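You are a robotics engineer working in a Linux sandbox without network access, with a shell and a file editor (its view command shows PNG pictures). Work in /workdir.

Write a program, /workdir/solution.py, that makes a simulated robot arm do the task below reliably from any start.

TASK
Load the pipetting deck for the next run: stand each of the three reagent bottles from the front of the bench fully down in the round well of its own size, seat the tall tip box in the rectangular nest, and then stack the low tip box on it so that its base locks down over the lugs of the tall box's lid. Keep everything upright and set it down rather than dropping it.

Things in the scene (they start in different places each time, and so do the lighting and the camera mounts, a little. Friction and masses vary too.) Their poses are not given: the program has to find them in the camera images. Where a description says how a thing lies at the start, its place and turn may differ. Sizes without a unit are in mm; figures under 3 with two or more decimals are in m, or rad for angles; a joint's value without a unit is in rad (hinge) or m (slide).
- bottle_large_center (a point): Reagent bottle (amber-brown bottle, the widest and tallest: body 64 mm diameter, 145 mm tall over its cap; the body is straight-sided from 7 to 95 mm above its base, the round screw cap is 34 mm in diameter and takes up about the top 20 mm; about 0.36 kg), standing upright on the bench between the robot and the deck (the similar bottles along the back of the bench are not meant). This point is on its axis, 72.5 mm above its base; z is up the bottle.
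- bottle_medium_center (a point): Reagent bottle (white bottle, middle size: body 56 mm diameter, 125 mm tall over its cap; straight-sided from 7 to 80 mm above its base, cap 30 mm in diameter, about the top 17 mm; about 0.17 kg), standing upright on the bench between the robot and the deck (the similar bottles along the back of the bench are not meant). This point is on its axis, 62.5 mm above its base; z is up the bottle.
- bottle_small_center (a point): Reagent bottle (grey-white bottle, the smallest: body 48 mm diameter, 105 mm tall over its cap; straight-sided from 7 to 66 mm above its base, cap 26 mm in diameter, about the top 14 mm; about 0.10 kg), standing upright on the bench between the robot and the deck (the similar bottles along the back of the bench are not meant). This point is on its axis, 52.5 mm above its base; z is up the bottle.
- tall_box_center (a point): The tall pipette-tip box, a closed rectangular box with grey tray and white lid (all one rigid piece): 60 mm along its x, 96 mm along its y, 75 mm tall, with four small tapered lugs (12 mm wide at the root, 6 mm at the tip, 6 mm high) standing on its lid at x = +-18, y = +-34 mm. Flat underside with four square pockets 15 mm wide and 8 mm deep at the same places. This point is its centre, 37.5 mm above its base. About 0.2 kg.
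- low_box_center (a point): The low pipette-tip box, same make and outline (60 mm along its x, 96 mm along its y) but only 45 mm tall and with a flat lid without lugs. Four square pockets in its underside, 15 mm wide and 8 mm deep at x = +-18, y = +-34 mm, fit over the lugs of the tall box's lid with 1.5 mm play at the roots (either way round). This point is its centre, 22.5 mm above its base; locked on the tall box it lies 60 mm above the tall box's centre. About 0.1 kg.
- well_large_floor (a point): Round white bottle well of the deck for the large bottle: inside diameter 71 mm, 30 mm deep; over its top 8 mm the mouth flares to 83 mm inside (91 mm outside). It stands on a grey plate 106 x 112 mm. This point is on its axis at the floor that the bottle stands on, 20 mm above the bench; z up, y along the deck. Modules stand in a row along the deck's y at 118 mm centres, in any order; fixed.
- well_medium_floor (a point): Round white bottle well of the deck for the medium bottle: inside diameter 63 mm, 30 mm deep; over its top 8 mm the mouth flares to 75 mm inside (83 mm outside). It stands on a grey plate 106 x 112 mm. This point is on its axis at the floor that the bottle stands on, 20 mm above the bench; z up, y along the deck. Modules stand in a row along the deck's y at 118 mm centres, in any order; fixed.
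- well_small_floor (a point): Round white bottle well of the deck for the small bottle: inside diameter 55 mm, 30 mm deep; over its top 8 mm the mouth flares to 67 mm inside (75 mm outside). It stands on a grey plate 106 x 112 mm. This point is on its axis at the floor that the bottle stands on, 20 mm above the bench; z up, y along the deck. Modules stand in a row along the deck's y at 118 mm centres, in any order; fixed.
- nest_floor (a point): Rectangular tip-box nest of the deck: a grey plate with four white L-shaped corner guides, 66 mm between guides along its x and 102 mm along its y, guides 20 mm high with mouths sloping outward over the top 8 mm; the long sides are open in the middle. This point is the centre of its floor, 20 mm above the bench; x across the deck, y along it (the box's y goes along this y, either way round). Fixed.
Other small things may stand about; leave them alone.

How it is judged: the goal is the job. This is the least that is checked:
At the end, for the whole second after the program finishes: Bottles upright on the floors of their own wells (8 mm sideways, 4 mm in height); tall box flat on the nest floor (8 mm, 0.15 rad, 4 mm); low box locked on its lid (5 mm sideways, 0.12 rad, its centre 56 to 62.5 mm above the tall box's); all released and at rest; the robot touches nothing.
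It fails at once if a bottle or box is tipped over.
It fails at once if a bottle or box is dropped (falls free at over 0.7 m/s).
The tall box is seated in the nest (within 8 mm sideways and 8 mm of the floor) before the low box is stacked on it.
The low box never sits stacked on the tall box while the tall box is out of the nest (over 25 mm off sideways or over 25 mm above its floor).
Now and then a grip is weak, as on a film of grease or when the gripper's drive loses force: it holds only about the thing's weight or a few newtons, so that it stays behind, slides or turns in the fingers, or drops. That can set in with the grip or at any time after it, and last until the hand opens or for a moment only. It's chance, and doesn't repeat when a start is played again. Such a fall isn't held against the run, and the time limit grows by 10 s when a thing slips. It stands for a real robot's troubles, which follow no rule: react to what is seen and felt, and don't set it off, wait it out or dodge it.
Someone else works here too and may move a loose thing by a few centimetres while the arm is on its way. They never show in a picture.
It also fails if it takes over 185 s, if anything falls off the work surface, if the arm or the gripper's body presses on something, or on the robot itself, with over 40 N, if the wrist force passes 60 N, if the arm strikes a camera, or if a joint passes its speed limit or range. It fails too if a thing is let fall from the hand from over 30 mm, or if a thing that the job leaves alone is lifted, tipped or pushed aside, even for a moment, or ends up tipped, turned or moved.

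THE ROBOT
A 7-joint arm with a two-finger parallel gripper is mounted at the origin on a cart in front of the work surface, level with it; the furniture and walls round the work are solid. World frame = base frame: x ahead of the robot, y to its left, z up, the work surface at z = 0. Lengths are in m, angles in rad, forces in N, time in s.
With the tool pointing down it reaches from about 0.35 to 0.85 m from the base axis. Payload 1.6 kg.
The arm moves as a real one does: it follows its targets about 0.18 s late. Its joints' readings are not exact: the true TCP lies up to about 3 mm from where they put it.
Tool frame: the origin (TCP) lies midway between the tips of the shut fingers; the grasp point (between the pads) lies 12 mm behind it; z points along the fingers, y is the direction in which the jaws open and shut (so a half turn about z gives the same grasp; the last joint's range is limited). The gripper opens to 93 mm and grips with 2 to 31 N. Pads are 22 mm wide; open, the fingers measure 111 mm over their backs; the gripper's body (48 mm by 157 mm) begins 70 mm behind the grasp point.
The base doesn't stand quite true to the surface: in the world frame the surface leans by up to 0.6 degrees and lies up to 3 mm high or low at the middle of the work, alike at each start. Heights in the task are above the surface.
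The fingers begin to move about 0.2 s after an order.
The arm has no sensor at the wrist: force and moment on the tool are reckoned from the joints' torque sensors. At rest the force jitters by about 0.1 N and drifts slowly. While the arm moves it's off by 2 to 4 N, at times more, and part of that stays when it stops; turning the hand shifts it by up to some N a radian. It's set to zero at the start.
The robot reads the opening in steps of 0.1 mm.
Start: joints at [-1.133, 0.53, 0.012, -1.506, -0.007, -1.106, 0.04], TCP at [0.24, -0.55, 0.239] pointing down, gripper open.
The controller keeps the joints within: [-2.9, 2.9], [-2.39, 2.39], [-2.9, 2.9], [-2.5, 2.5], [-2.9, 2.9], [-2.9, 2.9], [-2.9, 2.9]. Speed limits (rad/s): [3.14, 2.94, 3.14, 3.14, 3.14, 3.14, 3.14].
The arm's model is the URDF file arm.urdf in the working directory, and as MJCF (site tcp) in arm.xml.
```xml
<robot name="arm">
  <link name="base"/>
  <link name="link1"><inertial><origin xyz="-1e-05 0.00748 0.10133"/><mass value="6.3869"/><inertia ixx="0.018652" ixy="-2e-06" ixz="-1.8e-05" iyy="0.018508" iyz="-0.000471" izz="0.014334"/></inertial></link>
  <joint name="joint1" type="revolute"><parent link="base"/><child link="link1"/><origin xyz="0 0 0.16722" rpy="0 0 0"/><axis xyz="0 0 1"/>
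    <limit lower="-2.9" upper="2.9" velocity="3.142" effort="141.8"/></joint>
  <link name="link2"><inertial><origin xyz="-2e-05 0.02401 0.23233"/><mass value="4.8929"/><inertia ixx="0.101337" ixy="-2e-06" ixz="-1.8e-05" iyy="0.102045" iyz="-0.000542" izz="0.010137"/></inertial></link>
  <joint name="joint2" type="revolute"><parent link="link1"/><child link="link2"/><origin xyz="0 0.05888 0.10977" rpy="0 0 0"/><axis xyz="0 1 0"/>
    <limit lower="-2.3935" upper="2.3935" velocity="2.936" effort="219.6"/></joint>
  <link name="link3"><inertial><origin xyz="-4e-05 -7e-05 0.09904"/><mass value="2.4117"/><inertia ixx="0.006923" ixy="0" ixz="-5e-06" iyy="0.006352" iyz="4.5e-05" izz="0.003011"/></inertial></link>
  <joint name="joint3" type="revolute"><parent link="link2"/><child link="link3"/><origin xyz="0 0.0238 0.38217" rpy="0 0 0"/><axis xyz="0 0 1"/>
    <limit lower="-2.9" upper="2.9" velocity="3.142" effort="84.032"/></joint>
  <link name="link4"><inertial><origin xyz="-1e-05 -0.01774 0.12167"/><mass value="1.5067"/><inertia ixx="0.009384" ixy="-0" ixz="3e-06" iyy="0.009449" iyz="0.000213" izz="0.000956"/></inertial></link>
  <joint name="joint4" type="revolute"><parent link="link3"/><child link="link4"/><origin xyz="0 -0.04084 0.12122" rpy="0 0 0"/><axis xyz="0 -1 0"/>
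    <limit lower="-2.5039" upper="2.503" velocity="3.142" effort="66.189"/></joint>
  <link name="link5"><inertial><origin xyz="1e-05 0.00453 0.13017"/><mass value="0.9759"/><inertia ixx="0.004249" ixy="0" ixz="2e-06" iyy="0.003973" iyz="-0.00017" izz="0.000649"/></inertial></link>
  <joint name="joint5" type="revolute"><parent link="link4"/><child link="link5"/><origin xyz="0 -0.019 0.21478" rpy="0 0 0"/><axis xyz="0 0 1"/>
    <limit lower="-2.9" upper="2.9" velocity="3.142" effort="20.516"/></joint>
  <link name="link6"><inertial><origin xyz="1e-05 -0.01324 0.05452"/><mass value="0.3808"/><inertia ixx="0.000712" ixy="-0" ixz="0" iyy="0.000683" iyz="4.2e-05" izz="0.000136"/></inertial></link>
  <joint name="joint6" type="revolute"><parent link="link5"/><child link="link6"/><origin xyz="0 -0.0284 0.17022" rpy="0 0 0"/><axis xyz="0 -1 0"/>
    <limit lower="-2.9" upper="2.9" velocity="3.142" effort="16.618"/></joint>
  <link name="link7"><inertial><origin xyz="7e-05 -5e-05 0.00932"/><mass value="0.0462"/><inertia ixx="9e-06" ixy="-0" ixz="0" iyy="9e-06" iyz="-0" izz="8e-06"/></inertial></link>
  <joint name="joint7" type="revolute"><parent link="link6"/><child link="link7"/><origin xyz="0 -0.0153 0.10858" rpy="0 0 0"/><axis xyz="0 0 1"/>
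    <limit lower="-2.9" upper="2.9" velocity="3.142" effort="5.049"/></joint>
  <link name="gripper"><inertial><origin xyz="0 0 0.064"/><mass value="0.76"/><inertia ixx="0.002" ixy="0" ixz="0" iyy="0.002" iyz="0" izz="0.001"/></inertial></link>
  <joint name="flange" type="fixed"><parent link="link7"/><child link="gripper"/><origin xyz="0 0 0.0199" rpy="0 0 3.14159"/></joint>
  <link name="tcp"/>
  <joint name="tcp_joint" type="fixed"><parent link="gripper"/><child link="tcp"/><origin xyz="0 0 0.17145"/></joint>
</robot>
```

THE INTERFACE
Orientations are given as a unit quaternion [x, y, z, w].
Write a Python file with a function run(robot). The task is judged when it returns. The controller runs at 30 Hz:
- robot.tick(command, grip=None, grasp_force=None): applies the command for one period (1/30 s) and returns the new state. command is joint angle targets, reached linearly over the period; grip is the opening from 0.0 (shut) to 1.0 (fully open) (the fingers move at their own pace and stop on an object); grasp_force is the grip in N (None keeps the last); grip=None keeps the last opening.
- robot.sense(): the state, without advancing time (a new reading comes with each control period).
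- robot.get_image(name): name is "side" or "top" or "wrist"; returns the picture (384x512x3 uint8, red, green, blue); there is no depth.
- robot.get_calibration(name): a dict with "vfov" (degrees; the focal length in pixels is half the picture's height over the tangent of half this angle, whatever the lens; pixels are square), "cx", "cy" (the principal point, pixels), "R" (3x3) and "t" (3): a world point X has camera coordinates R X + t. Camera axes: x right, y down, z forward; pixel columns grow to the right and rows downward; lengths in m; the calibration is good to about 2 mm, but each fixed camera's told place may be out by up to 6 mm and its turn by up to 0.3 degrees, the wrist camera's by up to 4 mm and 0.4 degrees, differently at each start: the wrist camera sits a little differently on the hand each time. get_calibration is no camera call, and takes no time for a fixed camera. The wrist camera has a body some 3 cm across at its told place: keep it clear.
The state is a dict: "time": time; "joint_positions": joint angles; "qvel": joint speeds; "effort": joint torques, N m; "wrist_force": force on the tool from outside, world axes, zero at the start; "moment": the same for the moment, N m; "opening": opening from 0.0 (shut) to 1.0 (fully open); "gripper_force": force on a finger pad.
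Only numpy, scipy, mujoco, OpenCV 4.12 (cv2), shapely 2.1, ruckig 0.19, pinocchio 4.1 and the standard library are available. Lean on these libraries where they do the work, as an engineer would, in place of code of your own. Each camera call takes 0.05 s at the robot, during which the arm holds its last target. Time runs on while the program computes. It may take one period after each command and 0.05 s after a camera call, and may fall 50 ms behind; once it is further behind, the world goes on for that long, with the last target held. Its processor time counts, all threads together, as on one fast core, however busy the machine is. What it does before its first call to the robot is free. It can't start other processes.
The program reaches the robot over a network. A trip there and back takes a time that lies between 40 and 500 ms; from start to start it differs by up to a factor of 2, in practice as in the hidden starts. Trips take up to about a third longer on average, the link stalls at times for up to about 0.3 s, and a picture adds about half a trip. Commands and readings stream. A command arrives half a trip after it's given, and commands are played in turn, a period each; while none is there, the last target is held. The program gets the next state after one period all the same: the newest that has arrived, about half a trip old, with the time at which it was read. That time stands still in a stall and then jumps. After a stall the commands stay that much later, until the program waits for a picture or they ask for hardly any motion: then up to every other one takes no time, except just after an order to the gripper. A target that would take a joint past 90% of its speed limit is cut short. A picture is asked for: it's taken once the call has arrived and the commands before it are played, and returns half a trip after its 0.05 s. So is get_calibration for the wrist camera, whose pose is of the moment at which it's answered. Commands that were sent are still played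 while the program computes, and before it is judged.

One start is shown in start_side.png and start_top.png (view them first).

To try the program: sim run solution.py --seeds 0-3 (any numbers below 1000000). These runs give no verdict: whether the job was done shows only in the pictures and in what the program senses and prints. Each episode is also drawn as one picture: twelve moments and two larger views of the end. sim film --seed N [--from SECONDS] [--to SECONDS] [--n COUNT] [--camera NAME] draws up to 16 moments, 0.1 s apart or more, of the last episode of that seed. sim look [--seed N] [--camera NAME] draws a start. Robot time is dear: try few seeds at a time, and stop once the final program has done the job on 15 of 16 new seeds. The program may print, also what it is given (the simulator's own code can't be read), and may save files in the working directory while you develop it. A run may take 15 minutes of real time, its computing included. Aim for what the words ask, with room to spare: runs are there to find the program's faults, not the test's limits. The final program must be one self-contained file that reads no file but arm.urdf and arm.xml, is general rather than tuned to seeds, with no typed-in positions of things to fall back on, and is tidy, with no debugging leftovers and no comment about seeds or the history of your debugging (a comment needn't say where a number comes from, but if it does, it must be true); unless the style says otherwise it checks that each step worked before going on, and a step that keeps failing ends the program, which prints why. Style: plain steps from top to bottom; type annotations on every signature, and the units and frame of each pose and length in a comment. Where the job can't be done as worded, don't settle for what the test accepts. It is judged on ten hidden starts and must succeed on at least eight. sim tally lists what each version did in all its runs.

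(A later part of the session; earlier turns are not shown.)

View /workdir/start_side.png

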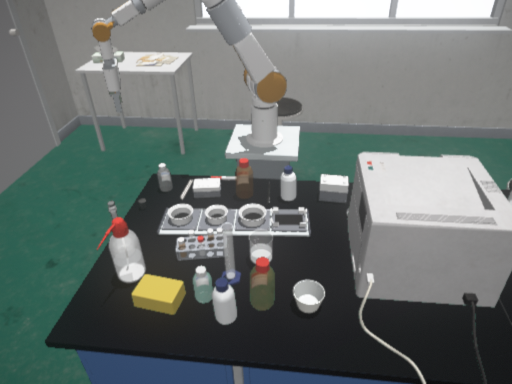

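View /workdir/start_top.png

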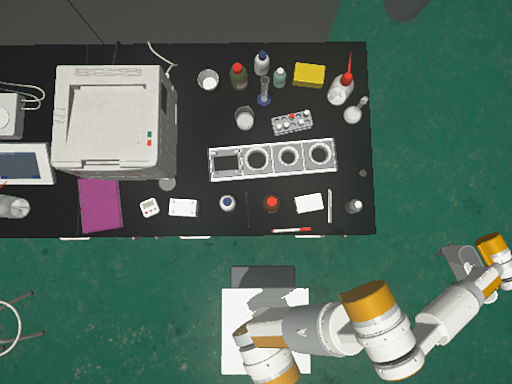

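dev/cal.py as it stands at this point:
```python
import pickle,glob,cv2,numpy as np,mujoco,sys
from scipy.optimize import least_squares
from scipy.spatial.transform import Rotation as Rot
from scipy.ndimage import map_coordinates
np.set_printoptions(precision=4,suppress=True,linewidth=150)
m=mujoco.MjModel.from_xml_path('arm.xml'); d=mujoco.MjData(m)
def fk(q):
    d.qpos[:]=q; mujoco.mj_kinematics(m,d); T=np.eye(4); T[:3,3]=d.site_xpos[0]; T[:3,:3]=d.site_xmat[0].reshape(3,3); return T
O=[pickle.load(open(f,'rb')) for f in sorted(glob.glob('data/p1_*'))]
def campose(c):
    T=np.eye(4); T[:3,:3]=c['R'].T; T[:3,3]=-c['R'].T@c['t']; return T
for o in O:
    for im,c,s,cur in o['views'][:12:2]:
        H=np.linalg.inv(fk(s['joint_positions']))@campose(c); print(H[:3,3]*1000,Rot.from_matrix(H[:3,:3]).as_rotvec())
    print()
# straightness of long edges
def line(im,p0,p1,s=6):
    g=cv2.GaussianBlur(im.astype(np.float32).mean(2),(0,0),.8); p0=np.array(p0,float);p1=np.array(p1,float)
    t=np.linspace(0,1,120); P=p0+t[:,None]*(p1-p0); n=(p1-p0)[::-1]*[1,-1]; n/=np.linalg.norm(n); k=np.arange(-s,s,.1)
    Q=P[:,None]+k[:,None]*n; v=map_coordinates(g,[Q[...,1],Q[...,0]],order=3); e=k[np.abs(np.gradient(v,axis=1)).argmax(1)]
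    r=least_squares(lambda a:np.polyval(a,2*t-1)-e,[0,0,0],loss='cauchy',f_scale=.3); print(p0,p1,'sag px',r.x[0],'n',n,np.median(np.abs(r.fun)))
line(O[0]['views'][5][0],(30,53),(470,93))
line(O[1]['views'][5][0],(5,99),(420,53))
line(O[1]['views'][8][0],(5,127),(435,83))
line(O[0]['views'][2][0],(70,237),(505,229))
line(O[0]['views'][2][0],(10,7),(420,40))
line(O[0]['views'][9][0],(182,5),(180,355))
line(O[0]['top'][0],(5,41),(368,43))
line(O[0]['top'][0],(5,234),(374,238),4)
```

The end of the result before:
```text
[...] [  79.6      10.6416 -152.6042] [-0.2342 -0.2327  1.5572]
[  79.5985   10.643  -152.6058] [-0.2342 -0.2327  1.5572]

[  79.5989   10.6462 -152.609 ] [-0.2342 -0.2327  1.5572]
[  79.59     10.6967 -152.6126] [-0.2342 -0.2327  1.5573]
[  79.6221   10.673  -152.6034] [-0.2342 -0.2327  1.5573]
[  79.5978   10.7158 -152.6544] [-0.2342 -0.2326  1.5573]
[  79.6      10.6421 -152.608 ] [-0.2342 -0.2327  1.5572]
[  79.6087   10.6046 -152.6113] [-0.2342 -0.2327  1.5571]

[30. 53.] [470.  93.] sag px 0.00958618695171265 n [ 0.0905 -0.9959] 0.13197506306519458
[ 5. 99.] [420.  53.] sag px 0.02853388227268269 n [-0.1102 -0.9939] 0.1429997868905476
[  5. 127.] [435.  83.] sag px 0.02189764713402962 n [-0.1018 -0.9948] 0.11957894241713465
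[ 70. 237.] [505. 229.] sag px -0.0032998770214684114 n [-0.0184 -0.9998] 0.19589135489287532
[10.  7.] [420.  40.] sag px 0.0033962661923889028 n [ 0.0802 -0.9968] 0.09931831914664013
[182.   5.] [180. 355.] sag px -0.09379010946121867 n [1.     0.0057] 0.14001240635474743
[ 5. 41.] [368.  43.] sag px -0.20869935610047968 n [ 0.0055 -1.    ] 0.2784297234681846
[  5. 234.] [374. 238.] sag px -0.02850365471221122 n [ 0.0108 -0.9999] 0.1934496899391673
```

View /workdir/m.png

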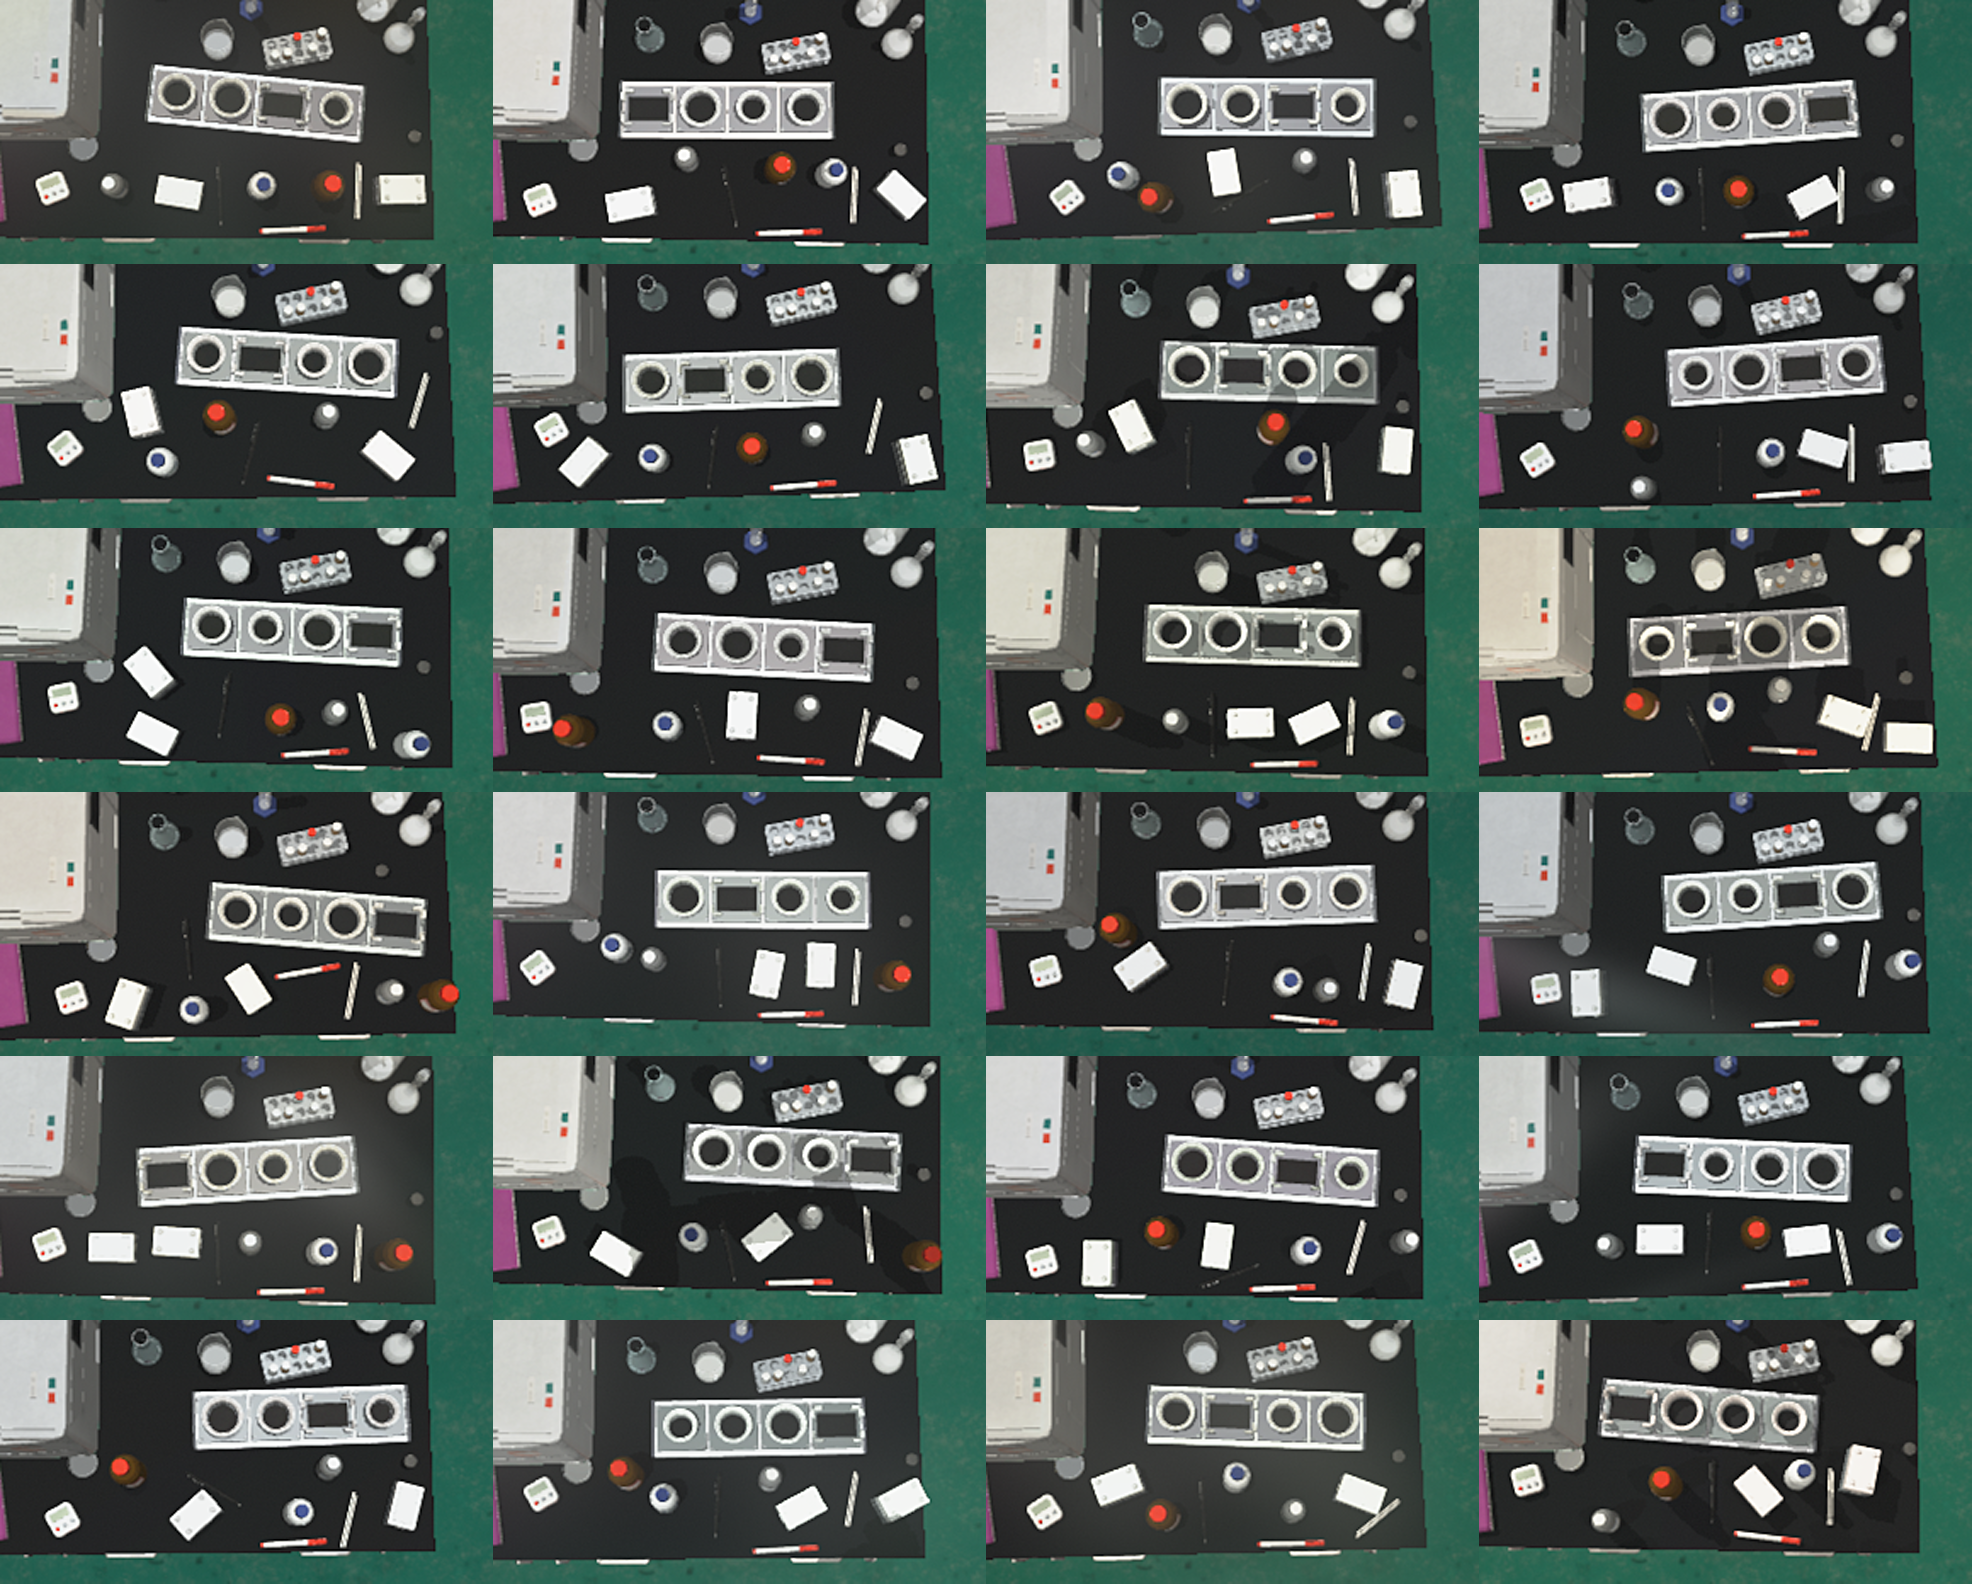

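```bash
cd /workdir; cat > dev/log.py <<'E'
exec(open('dev/cal.py').read().split('for o in O:')[0])
L=O[0]['log']
for q,s in L[60:160:2]: print(round(s['time'],3),fk(q)[:3,3]*1000,(fk(s['joint_positions'])[:3,3]-fk(q)[:3,3])*1000,s['wrist_force'].round(1),np.abs(s['qvel']).max().round(4))
def tri(a,b):
    A=np.zeros((3,3));B=np.zeros(3)
    for c,(u,v) in (a,b):
        f=192/np.tan(np.radians(c['vfov']/2)); T=campose(c); r=T[:3,:3]@[(u-c['cx'])/f,(v-c['cy'])/f,1]; r/=np.linalg.norm(r); M=np.eye(3)-np.outer(r,r); A+=M;B+=M@T[:3,3]
    return np.linalg.solve(A,B)
cv2.imwrite('m.png',np.hstack([cv2.resize(O[0][n][0][...,::-1],None,fx=2,fy=2,interpolation=cv2.INTER_CUBIC) for n in ('top','side')]))
E
python dev/log.py
```

View /workdir/m.png

```text
2.858 [ 420.     -296.1568  200.    ] [-0.0536 -3.9285  0.0167] [-7.5 -2.3 -1.7] 0.001
2.925 [ 420.    -288.416  200.   ] [ -0.0246 -11.5986  -0.0048] [-7.1 -2.5 -1.8] 0.0041
2.992 [ 420.     -275.6263  200.    ] [  0.0176 -23.8577  -0.2446] [-7.2 -2.5 -1.7] 0.0408
3.058 [ 420.     -258.0247  200.    ] [  0.0144 -39.1928  -0.775 ] [-5.  -2.8 -2. ] 0.0981
3.125 [ 420.    -236.512  200.   ] [ -0.0875 -55.5497  -1.1546] [-5.4 -4.2 -2.4] 0.185
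3.192 [ 420.    -212.463  200.   ] [ -0.0832 -70.5022  -1.2251] [-5.8 -4.9 -0.9] 0.2997
3.258 [ 420.     -187.5369  200.    ] [  0.0012 -81.6754  -1.0324] [-5.8 -3.6 -0.2] 0.4183
3.325 [ 420.    -163.488  200.   ] [  0.1803 -87.7574  -0.7293] [-6.4 -4.1 -0.9] 0.5356
3.392 [ 420.     -141.9753  200.    ] [  0.3712 -87.973   -0.3976] [-7.  -3.8 -0.4] 0.6344
3.458 [ 420.     -124.3737  200.    ] [  0.5054 -82.2285  -0.0617] [-7.2 -1.9  0.7] 0.6986
3.525 [ 420.    -111.584  200.   ] [  0.5515 -71.2078   0.2595] [-6.2 -2.  -1. ] 0.7164
3.592 [ 420.     -103.8432  200.    ] [  0.5012 -56.3086   0.5285] [-5.9 -1.9 -1.4] 0.6797
3.658 [ 420.     -100.5349  200.    ] [  0.3573 -39.6267   0.7038] [-6.  -3.2 -1.4] 0.591
3.725 [ 420. -100.  200.] [  0.1618 -23.9854   0.7765] [-6.5 -2.6 -1.7] 0.4635
3.783 [ 420. -100.  200.] [ -0.0116 -13.4923   0.7628] [-6.2 -3.  -0.6] 0.3348
3.858 [ 420. -100.  200.] [-0.1352 -5.1402  0.6683] [-6.8 -3.7 -0. ] 0.181
3.925 [ 420. -100.  200.] [-0.0291 -1.8996  0.475 ] [-7.  -2.9 -0.5] 0.0943
3.992 [ 420. -100.  200.] [ 0.0781 -0.9018  0.3218] [-7.1 -2.8 -0.1] 0.0479
4.058 [ 420. -100.  200.] [ 0.0816 -0.7564  0.2727] [-7.1 -2.6 -0.1] 0.0229
4.125 [ 420. -100.  200.] [ 0.0231 -0.7463  0.2123] [-7.  -2.9 -0.1] 0.0094
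4.192 [ 420. -100.  200.] [-0.0495 -0.7312  0.122 ] [-7.1 -2.7 -0.2] 0.0046
4.525 [420.     -99.9296 200.    ] [-0.026  -0.1994 -0.0164] [-6.8 -2.7 -0.3] 0.003
4.6 [420.    -98.288 200.   ] [-0.0148 -1.7596 -0.0209] [-6.7 -2.8 -0.4] 0.002
4.667 [420.     -92.9012 200.    ] [-0.0076 -7.0968 -0.0227] [-7.  -3.  -0.7] 0.0037
4.733 [420.     -82.6552 200.    ] [ -0.0047 -17.1639  -0.0478] [-6.9 -3.1 -0.4] 0.0265
4.8 [420.    -67.384 200.   ] [  0.0119 -31.2158  -0.2334] [-7.1 -3.3 -0.8] 0.0959
4.867 [420.     -47.6802 200.    ] [ -0.0139 -47.1759  -0.5636] [-7.  -4.5 -0.9] 0.2075
4.925 [420.     -24.7053 200.    ] [ -0.0286 -63.7283  -0.7282] [-6.2 -3.2 -1.4] 0.3306
5.0 [420.  -0. 200.] [  0.0549 -75.2063  -0.687 ] [-7.2 -4.3 -1.6] 0.5032
5.067 [420.      24.7053 200.    ] [  0.2356 -83.5642  -0.5267] [-5.8 -4.6 -0.7] 0.6478
5.133 [420.      47.6802 200.    ] [  0.4494 -86.4913  -0.3303] [-6.7 -4.2 -1. ] 0.7663
5.2 [420.     67.384 200.   ] [  0.6479 -83.5744  -0.1315] [-6.9 -4.  -0.7] 0.8362
5.267 [420.      82.6552 200.    ] [  0.6905 -75.1254  -0.0194] [-5.4 -3.9 -0.1] 0.8443
5.325 [420.      92.9012 200.    ] [  0.2235 -65.0258  -0.0803] [-6.7 -2.  -3.1] 0.8032
5.392 [420.     98.288 200.   ] [ -0.1057 -48.9587  -0.0164] [-5.6 -2.4 -0.5] 0.7041
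5.467 [419.9997  99.9296 200.    ] [ -0.2598 -30.3193   0.0031] [-6.8 -2.1 -0.2] 0.5449
5.533 [420. 100. 200.] [ -0.4518 -16.8199  -0.1375] [-5.9 -3.3 -1.2] 0.3838
5.6 [420. 100. 200.] [-0.7023 -7.855  -0.3237] [-7.  -2.  -0.6] 0.2332
5.667 [420. 100. 200.] [-0.7921 -3.2065 -0.3913] [-5.9 -3.  -0.6] 0.1255
5.733 [420. 100. 200.] [-0.6357 -1.433  -0.3168] [-5.8 -3.9 -0.5] 0.0624
5.792 [420. 100. 200.] [-0.4469 -1.0027 -0.1959] [-6.  -3.6 -0.9] 0.0335
5.867 [420. 100. 200.] [-0.2318 -0.9072 -0.0491] [-6.1 -3.1 -1. ] 0.0142
5.933 [420. 100. 200.] [-0.0958 -0.8633  0.0257] [-6.1 -3.2 -1.3] 0.0069
6.0 [420. 100. 200.] [-0.0227 -0.7545  0.044 ] [-5.9 -3.3 -1.1] 0.0036
6.325 [420.0534 100.321  200.    ] [-0.0571 -0.4178 -0.0095] [-5.9 -3.2 -1.4] 0.0013
6.4 [420.3843 102.3059 200.    ] [-0.3898 -2.335  -0.0062] [-5.8 -3.2 -1.5] 0.0011
6.467 [421.1584 106.9504 200.    ] [-1.164  -6.9154 -0.0039] [-6.  -3.1 -1.3] 0.0182
6.533 [422.4374 114.6242 200.    ] [ -2.4119 -14.2405   0.0139] [-5.9 -3.6 -1.3] 0.1027
6.592 [424.1975 125.1852 200.    ] [ -4.0109 -23.6848   0.0598] [-6.2 -3.1 -1.1] 0.2463
6.658 [426.3488 138.0928 200.    ] [ -5.6413 -33.632    0.1522] [-5.9 -2.4 -0.7] 0.4743
```

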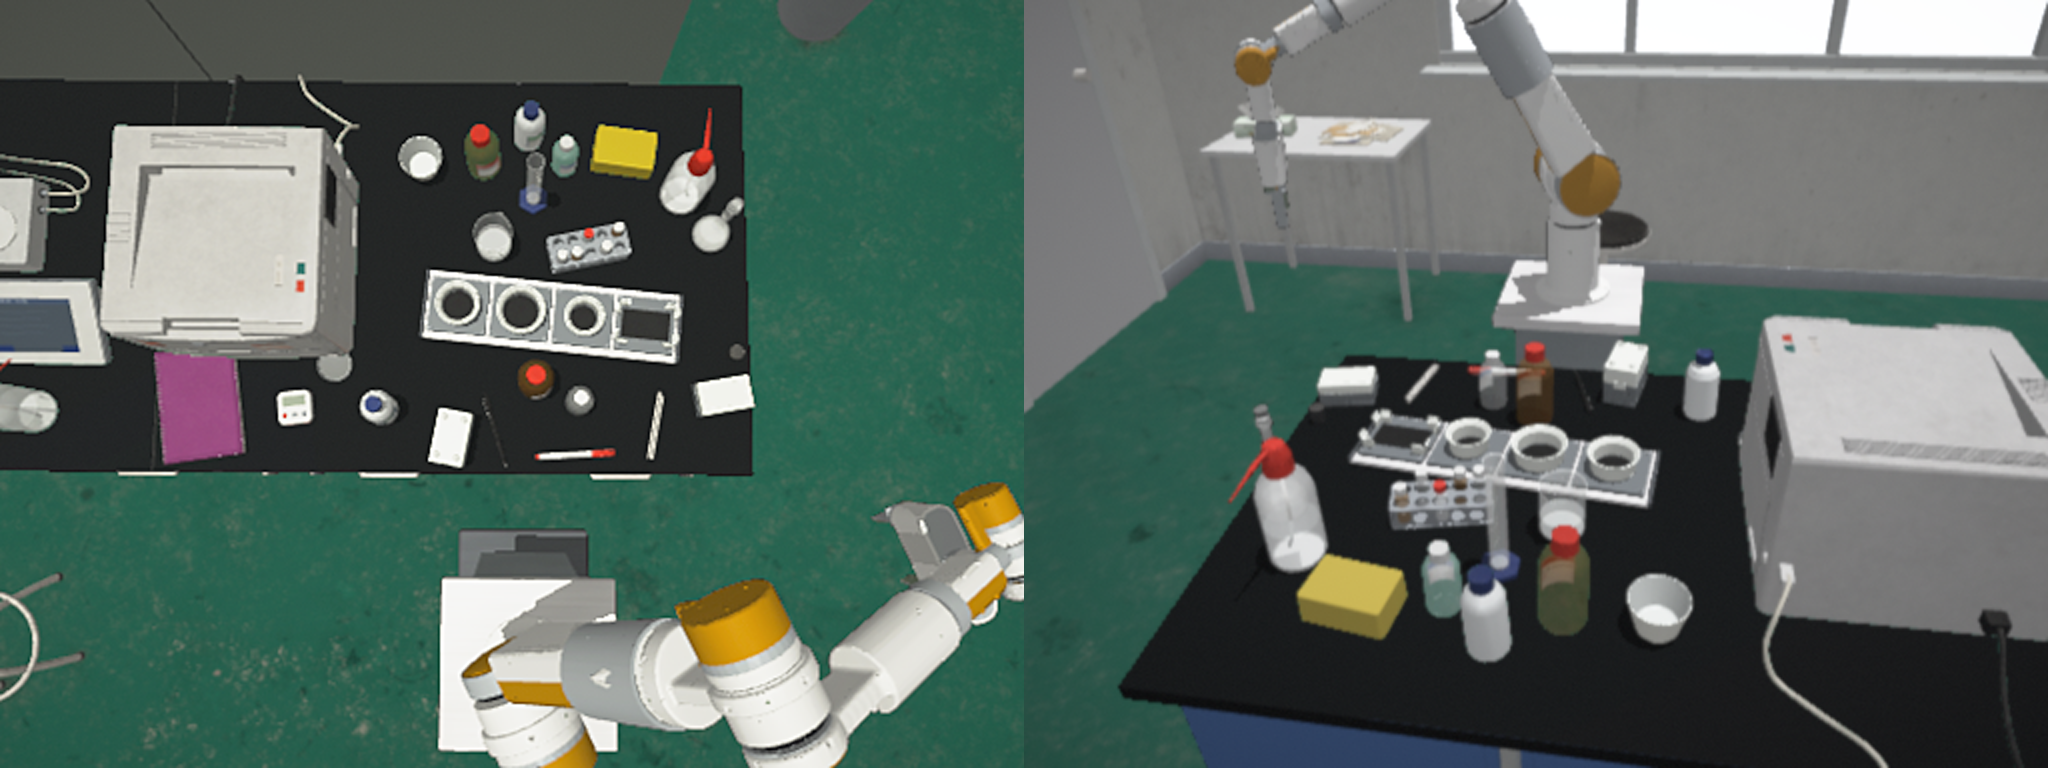

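```bash
cd /workdir; cat > dev/vis.py <<'E'
from __future__ import annotations
from dataclasses import dataclass, field
import cv2, numpy as np
from scipy.ndimage import map_coordinates
from scipy.optimize import least_squares
from scipy.spatial.transform import Rotation
Array=np.ndarray
def frame(v):
    m=np.eye(4); m[:3,:3]=Rotation.from_euler("ZYX",v[3:]).as_matrix(); m[:3,3]=v[:3]; return m
def coords(m): return np.r_[m[:3,3],Rotation.from_matrix(m[:3,:3]).as_euler("ZYX")]
def apply(m,p): return p@m[:3,:3].T+m[:3,3]
def ring(r,z,y=0.):
    a=np.linspace(0,2*np.pi,48,endpoint=False); return np.c_[r*np.cos(a),y+r*np.sin(a),np.full(48,z)]
def oblong(hx,hy,z,y=0.): return np.array([[sx*hx,y+sy*hy,z] for sx,sy in((1,1),(-1,1),(-1,-1),(1,-1))])
@dataclass
class Part:
    points: Array
    contrast: int
    window: Array|None=None
class View:
    def __init__(s,image,cal,camera,hand=None):
        s.rgb=image; s.f=192/np.tan(np.radians(cal['vfov']/2)); s.c=np.array([cal['cx'],cal['cy']]); s.camera=camera; s.hand=hand
        s.rows=345 if hand is not None else 382
        s.smooth=cv2.GaussianBlur(image.astype(np.float32),(0,0),.8)
    def pixels(s,p): return s.c+s.f*p[...,:2]/p[...,2:]
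OFF=np.array([0.,0.])
def hull(uv):
    i=cv2.convexHull(uv.astype(np.float32),returnPoints=False)[:,0]
    step=np.roll(uv[i],-1,0)-uv[i]; L=np.linalg.norm(step,axis=1)
    return i,L,np.c_[step[:,1],-step[:,0]]/L[:,None]
def outside(poly,uv):
    i,_,n=hull(poly); return (uv@n.T-(poly[i]*n).sum(1)).max(1)
def outline(view,M,parts,spacing=4.):
    out=[];front=[]
    for part in parts:
        uv=view.pixels(apply(M,part.points)); i,L,n=hull(uv); ends=np.r_[0,np.cumsum(L)]
        at=np.arange(spacing/2,ends[-1],spacing); k=np.searchsorted(ends,at)-1
        a,b=part.points[i[k]],part.points[np.roll(i,-1)[k]]
        p=a+(b-a)*((at-ends[k])/L[k])[:,None]; q=view.pixels(apply(M,p))
        keep=(q>2).all(1)&(q<[509,view.rows]).all(1)
        for poly in front: keep&=outside(poly,q)>2
        if part.window is not None: keep&=outside(view.pixels(apply(M,part.window)),q)<-2
        front.append(uv); out.append(np.c_[p,n[k],np.full(len(p),part.contrast)][keep])
    o=np.vstack(out); return o[:,:3],o[:,3:5],o[:,5]
def match(view,M,parts,reach):
    p,n,sign=outline(view,M,parts); uv=view.pixels(apply(M,p))
    if len(p)==0: return p,n,np.zeros(0),0
    k=np.arange(-reach-1,reach+1.1,.5); t=n[:,::-1]*[1,-1]
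    prof=0
    for side in(-1.2,0,1.2):
        g=(uv[:,None]+k[:,None]*n[:,None]+side*t[:,None]).astype(np.float32)
        prof=prof+cv2.remap(view.smooth,g,None,cv2.INTER_LINEAR,borderMode=cv2.BORDER_REPLICATE)/3
    fall=prof[:,:-2]-prof[:,2:]; k=k[1:-1]
    st=np.where(sign[:,None]==0,np.abs(fall).max(2),(fall*sign[:,None,None]).max(2))
    mid=st[:,1:-1]; peak=(mid>=st[:,:-2])&(mid>st[:,2:])&(mid>4)
    j=np.where(peak,np.sqrt(np.abs(mid))*np.exp(-.5*(k[1:-1]/reach)**2),0).argmax(1)+1; r=np.arange(len(p))
    a,b,c=st[r,j-1],st[r,j],st[r,j+1]; ok=peak.any(1)
    off=k[j]+.25*(a-c)/np.minimum(a-2*b+c,-1e-6)
    return p[ok],n[ok],((uv*n).sum(1)+off)[ok],len(p)
def fit(views,T,parts,sig,msig=np.zeros(6),reaches=(8,4,2)):
    sig=np.r_[sig,msig]; free=sig>0; x=np.zeros(free.sum())
    def un(x):
        d=np.zeros(12); d[free]=x*sig[free]; return T@frame(d[:6]),frame(d[6:])
    def Ms(x):
        P,C=un(x); return [np.linalg.inv(v.camera@C)@P for v in views]
    for reach in reaches:
        ms=[match(v,M,parts,reach) for v,M in zip(views,Ms(x))]
        def miss(x): return np.concatenate([(v.pixels(apply(M,p))*n).sum(1)-d for v,M,(p,n,d,_) in zip(views,Ms(x),ms)])
        sc=reach/4
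        x=least_squares(lambda x:np.r_[np.arctan(miss(x)/sc),x],x,max_nfev=12,ftol=1e-4).x
    e=miss(x); return *un(x),(np.abs(e)<1).sum()/max(1,sum(m[3] for m in ms)),e
def draw(view,T,parts,z=3,cam=None):
    im=cv2.resize(view.rgb[...,::-1],None,fx=z,fy=z,interpolation=cv2.INTER_CUBIC).copy()
    M=np.linalg.inv(view.camera if cam is None else cam)@T; p,n,_=outline(view,M,parts)
    uv=view.pixels(apply(M,p))
    for u in (uv+.5)*z-.5: cv2.circle(im,tuple(int(round(a)) for a in u),1,(0,255,0),-1)
    return im,uv
E
cat > dev/cal2.py <<'E'
exec(open('dev/cal.py').read().split('for o in O:')[0])
import sys,time; sys.path.insert(0,'dev')
from vis import *
RW={'L':.0355,'M':.0315,'S':.0275}
def deck(order,dr=.002,nx=.026,ny=.044,zf=.02):
    ps=[]
    for i,k in enumerate(order):
        y=(1.5-i)*.118
        ps.append(Part(oblong(nx,ny,zf,y),-1) if k=='N' else Part(ring(RW[k]-dr,zf,y),-1,ring(RW[k],.042,y)))
    return ps
G=[('MLSN',[.639,-.045,0,-.10,0,0]),('NMSL',[.66,0.0,0,.10,0,0])]
RES=[]
for o,(order,g) in zip(O,G):
    V=[View(im,c,campose(c),fk(s['joint_positions'])) for im,c,s,_ in o['views']]
    tv=View(*o['top'],campose(o['top'][1]))
    T,_,sup,e=fit([tv],frame(np.array(g)),deck(order),[.03,.03,0,.1,0,0],reaches=(8,8,4,2,2)); print('top',coords(T),sup)
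    for dr,nx,ny in [(.002,.026,.044),(.0015,.0265,.0445),(.0025,.0255,.0435),(.002,.025,.043),(.002,.027,.045)]:
        t=time.time();T2,C,sup,e=fit(V[5:],T,deck(order,dr,nx,ny),[.01,.01,.004,.02,.01,.01],[.003]*3+[.005]*3,reaches=(10,10,5,3,2))
        print(dr,nx,ny,coords(T2),coords(C)*1000,round(sup,3),np.median(e).round(3),np.median(np.abs(e)).round(3),round(time.time()-t,2))
    T2,C,sup,e=fit(V[5:],T,deck(order),[.01,.01,.004,.02,.01,.01],[.003]*3+[.005]*3,reaches=(10,10,5,3,2))
    for i in range(5,12):
        v=V[i]; v.camera=v.camera@C
        out=[]
        for p in deck(order):
            M=np.linalg.inv(v.camera)@T2; P,n,dd,N=match(v,M,[p],2)
            if len(P)>20:
                e=dd-(v.pixels(apply(M,P))*n).sum(1); A=np.c_[n,np.ones(len(n))]
                r=least_squares(lambda x:A@x-e,np.zeros(3),loss='cauchy',f_scale=.3).x; out.append(r.round(2))
        print(i,*out)
    for i in range(5): V[i].camera=V[i].camera@C
    RES.append((V,T2))
    cv2.imwrite(f'm{len(RES)-1}.png',np.vstack([np.hstack([draw(V[i],T2,deck(order),2)[0] for i in r]) for r in((5,7),(9,11))]))
pickle.dump(RES,open('data/res.pkl','wb'))
E
python dev/cal2.py
```

View /workdir/m0.png

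```text
top [ 0.6476 -0.04    0.     -0.1289  0.      0.    ] 0.7894736842105263
0.002 0.026 0.044 [ 0.6374 -0.0425  0.0026 -0.0902  0.0377 -0.014 ] [-2.9625  2.3323  2.1911 10.4674 11.4461 15.5348] 0.65 -0.284 0.525 0.18
0.0015 0.0265 0.0445 [ 0.6374 -0.0419  0.002  -0.0933  0.0362 -0.0175] [-2.8098  2.2851  1.8898 13.8108  9.7712 14.5107] 0.743 -0.221 0.521 0.17
0.0025 0.0255 0.0435 [ 0.6377 -0.0428  0.0038 -0.0981  0.0042 -0.0065] [-2.8363 -0.5667  2.0496 14.3686 10.9377  7.0075] 0.659 -0.099 0.381 0.19
0.002 0.025 0.043 [ 0.6377 -0.0426  0.0032 -0.0998  0.0137 -0.0078] [-0.757  -1.2425  1.5424 12.3875  5.3693  4.6691] 0.628 -0.073 0.401 0.18
0.002 0.027 0.045 [ 0.6379 -0.0422  0.0021 -0.0945  0.0278 -0.0118] [-1.6245  1.1798  1.5955 17.4507  7.4685 12.2274] 0.85 -0.191 0.396 0.17
5 [1.04 0.29 0.64] [-0.08  0.09 -0.3 ] [0.12 0.07 0.11] [-1.24 -0.94  1.22]
6 [-0.1  -0.98  0.23] [-0.25 -0.39  0.37]
7 [ 0.04  0.74 -0.21] [ 0.24 -0.72  1.06]
8 [-0.4   0.36 -0.63] [ 0.57 -0.34 -0.12] [0.09 0.28 0.09] [-2.18 -1.18  1.12]
9 [-0.11  0.81 -0.7 ] [-0.03 -0.06 -0.03]
10 [0.27 0.31 0.35] [ 0.88 -0.12  0.24] [-0.92  0.15  1.1 ]
11 [0.24 0.91 0.08] [-0.91  0.6   0.97]
top [0.6476 0.0142 0.     0.0343 0.     0.    ] 0.6
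0.002 0.026 0.044 [0.6482 0.0056 0.0016 0.0098 0.0009 0.0112] [ 5.9582 -0.4681  0.8168 17.0532 -6.3561  4.6568] 0.385 0.014 0.32 0.17
0.0015 0.0265 0.0445 [ 0.6485  0.0058  0.0014  0.0115 -0.0034  0.0165] [ 5.7171 -1.1998  0.4802 14.4184 -5.8378  3.5575] 0.368 0.099 0.468 0.19
0.0025 0.0255 0.0435 [ 0.6486  0.006   0.0025  0.011  -0.0039  0.0038] [ 3.6766 -2.393   0.7107 14.5732 -0.0052 -0.8251] 0.384 -0.04 0.339 0.18
0.002 0.025 0.043 [ 0.6486  0.0056  0.0007  0.0082 -0.0049  0.0023] [ 5.7162 -0.6003  0.2255 17.0613 -5.7139  3.628 ] 0.382 0.024 0.3 0.2
0.002 0.027 0.045 [ 0.648   0.0057  0.0017  0.0119 -0.0107  0.0109] [ 5.9233 -0.7832  0.7528 16.7586 -6.3527  3.7298] 0.401 0.02 0.325 0.18
5 [0.44 0.45 0.83] [ 0.44  0.11 -0.21]
6 [0.1  1.05 1.38]
7
8 [ 0.24  0.16 -0.19]
9 [-0.05 -0.08 -0.11]
10 [-0.16 -0.   -0.12]
11 [-0.18  0.34 -0.28]
```

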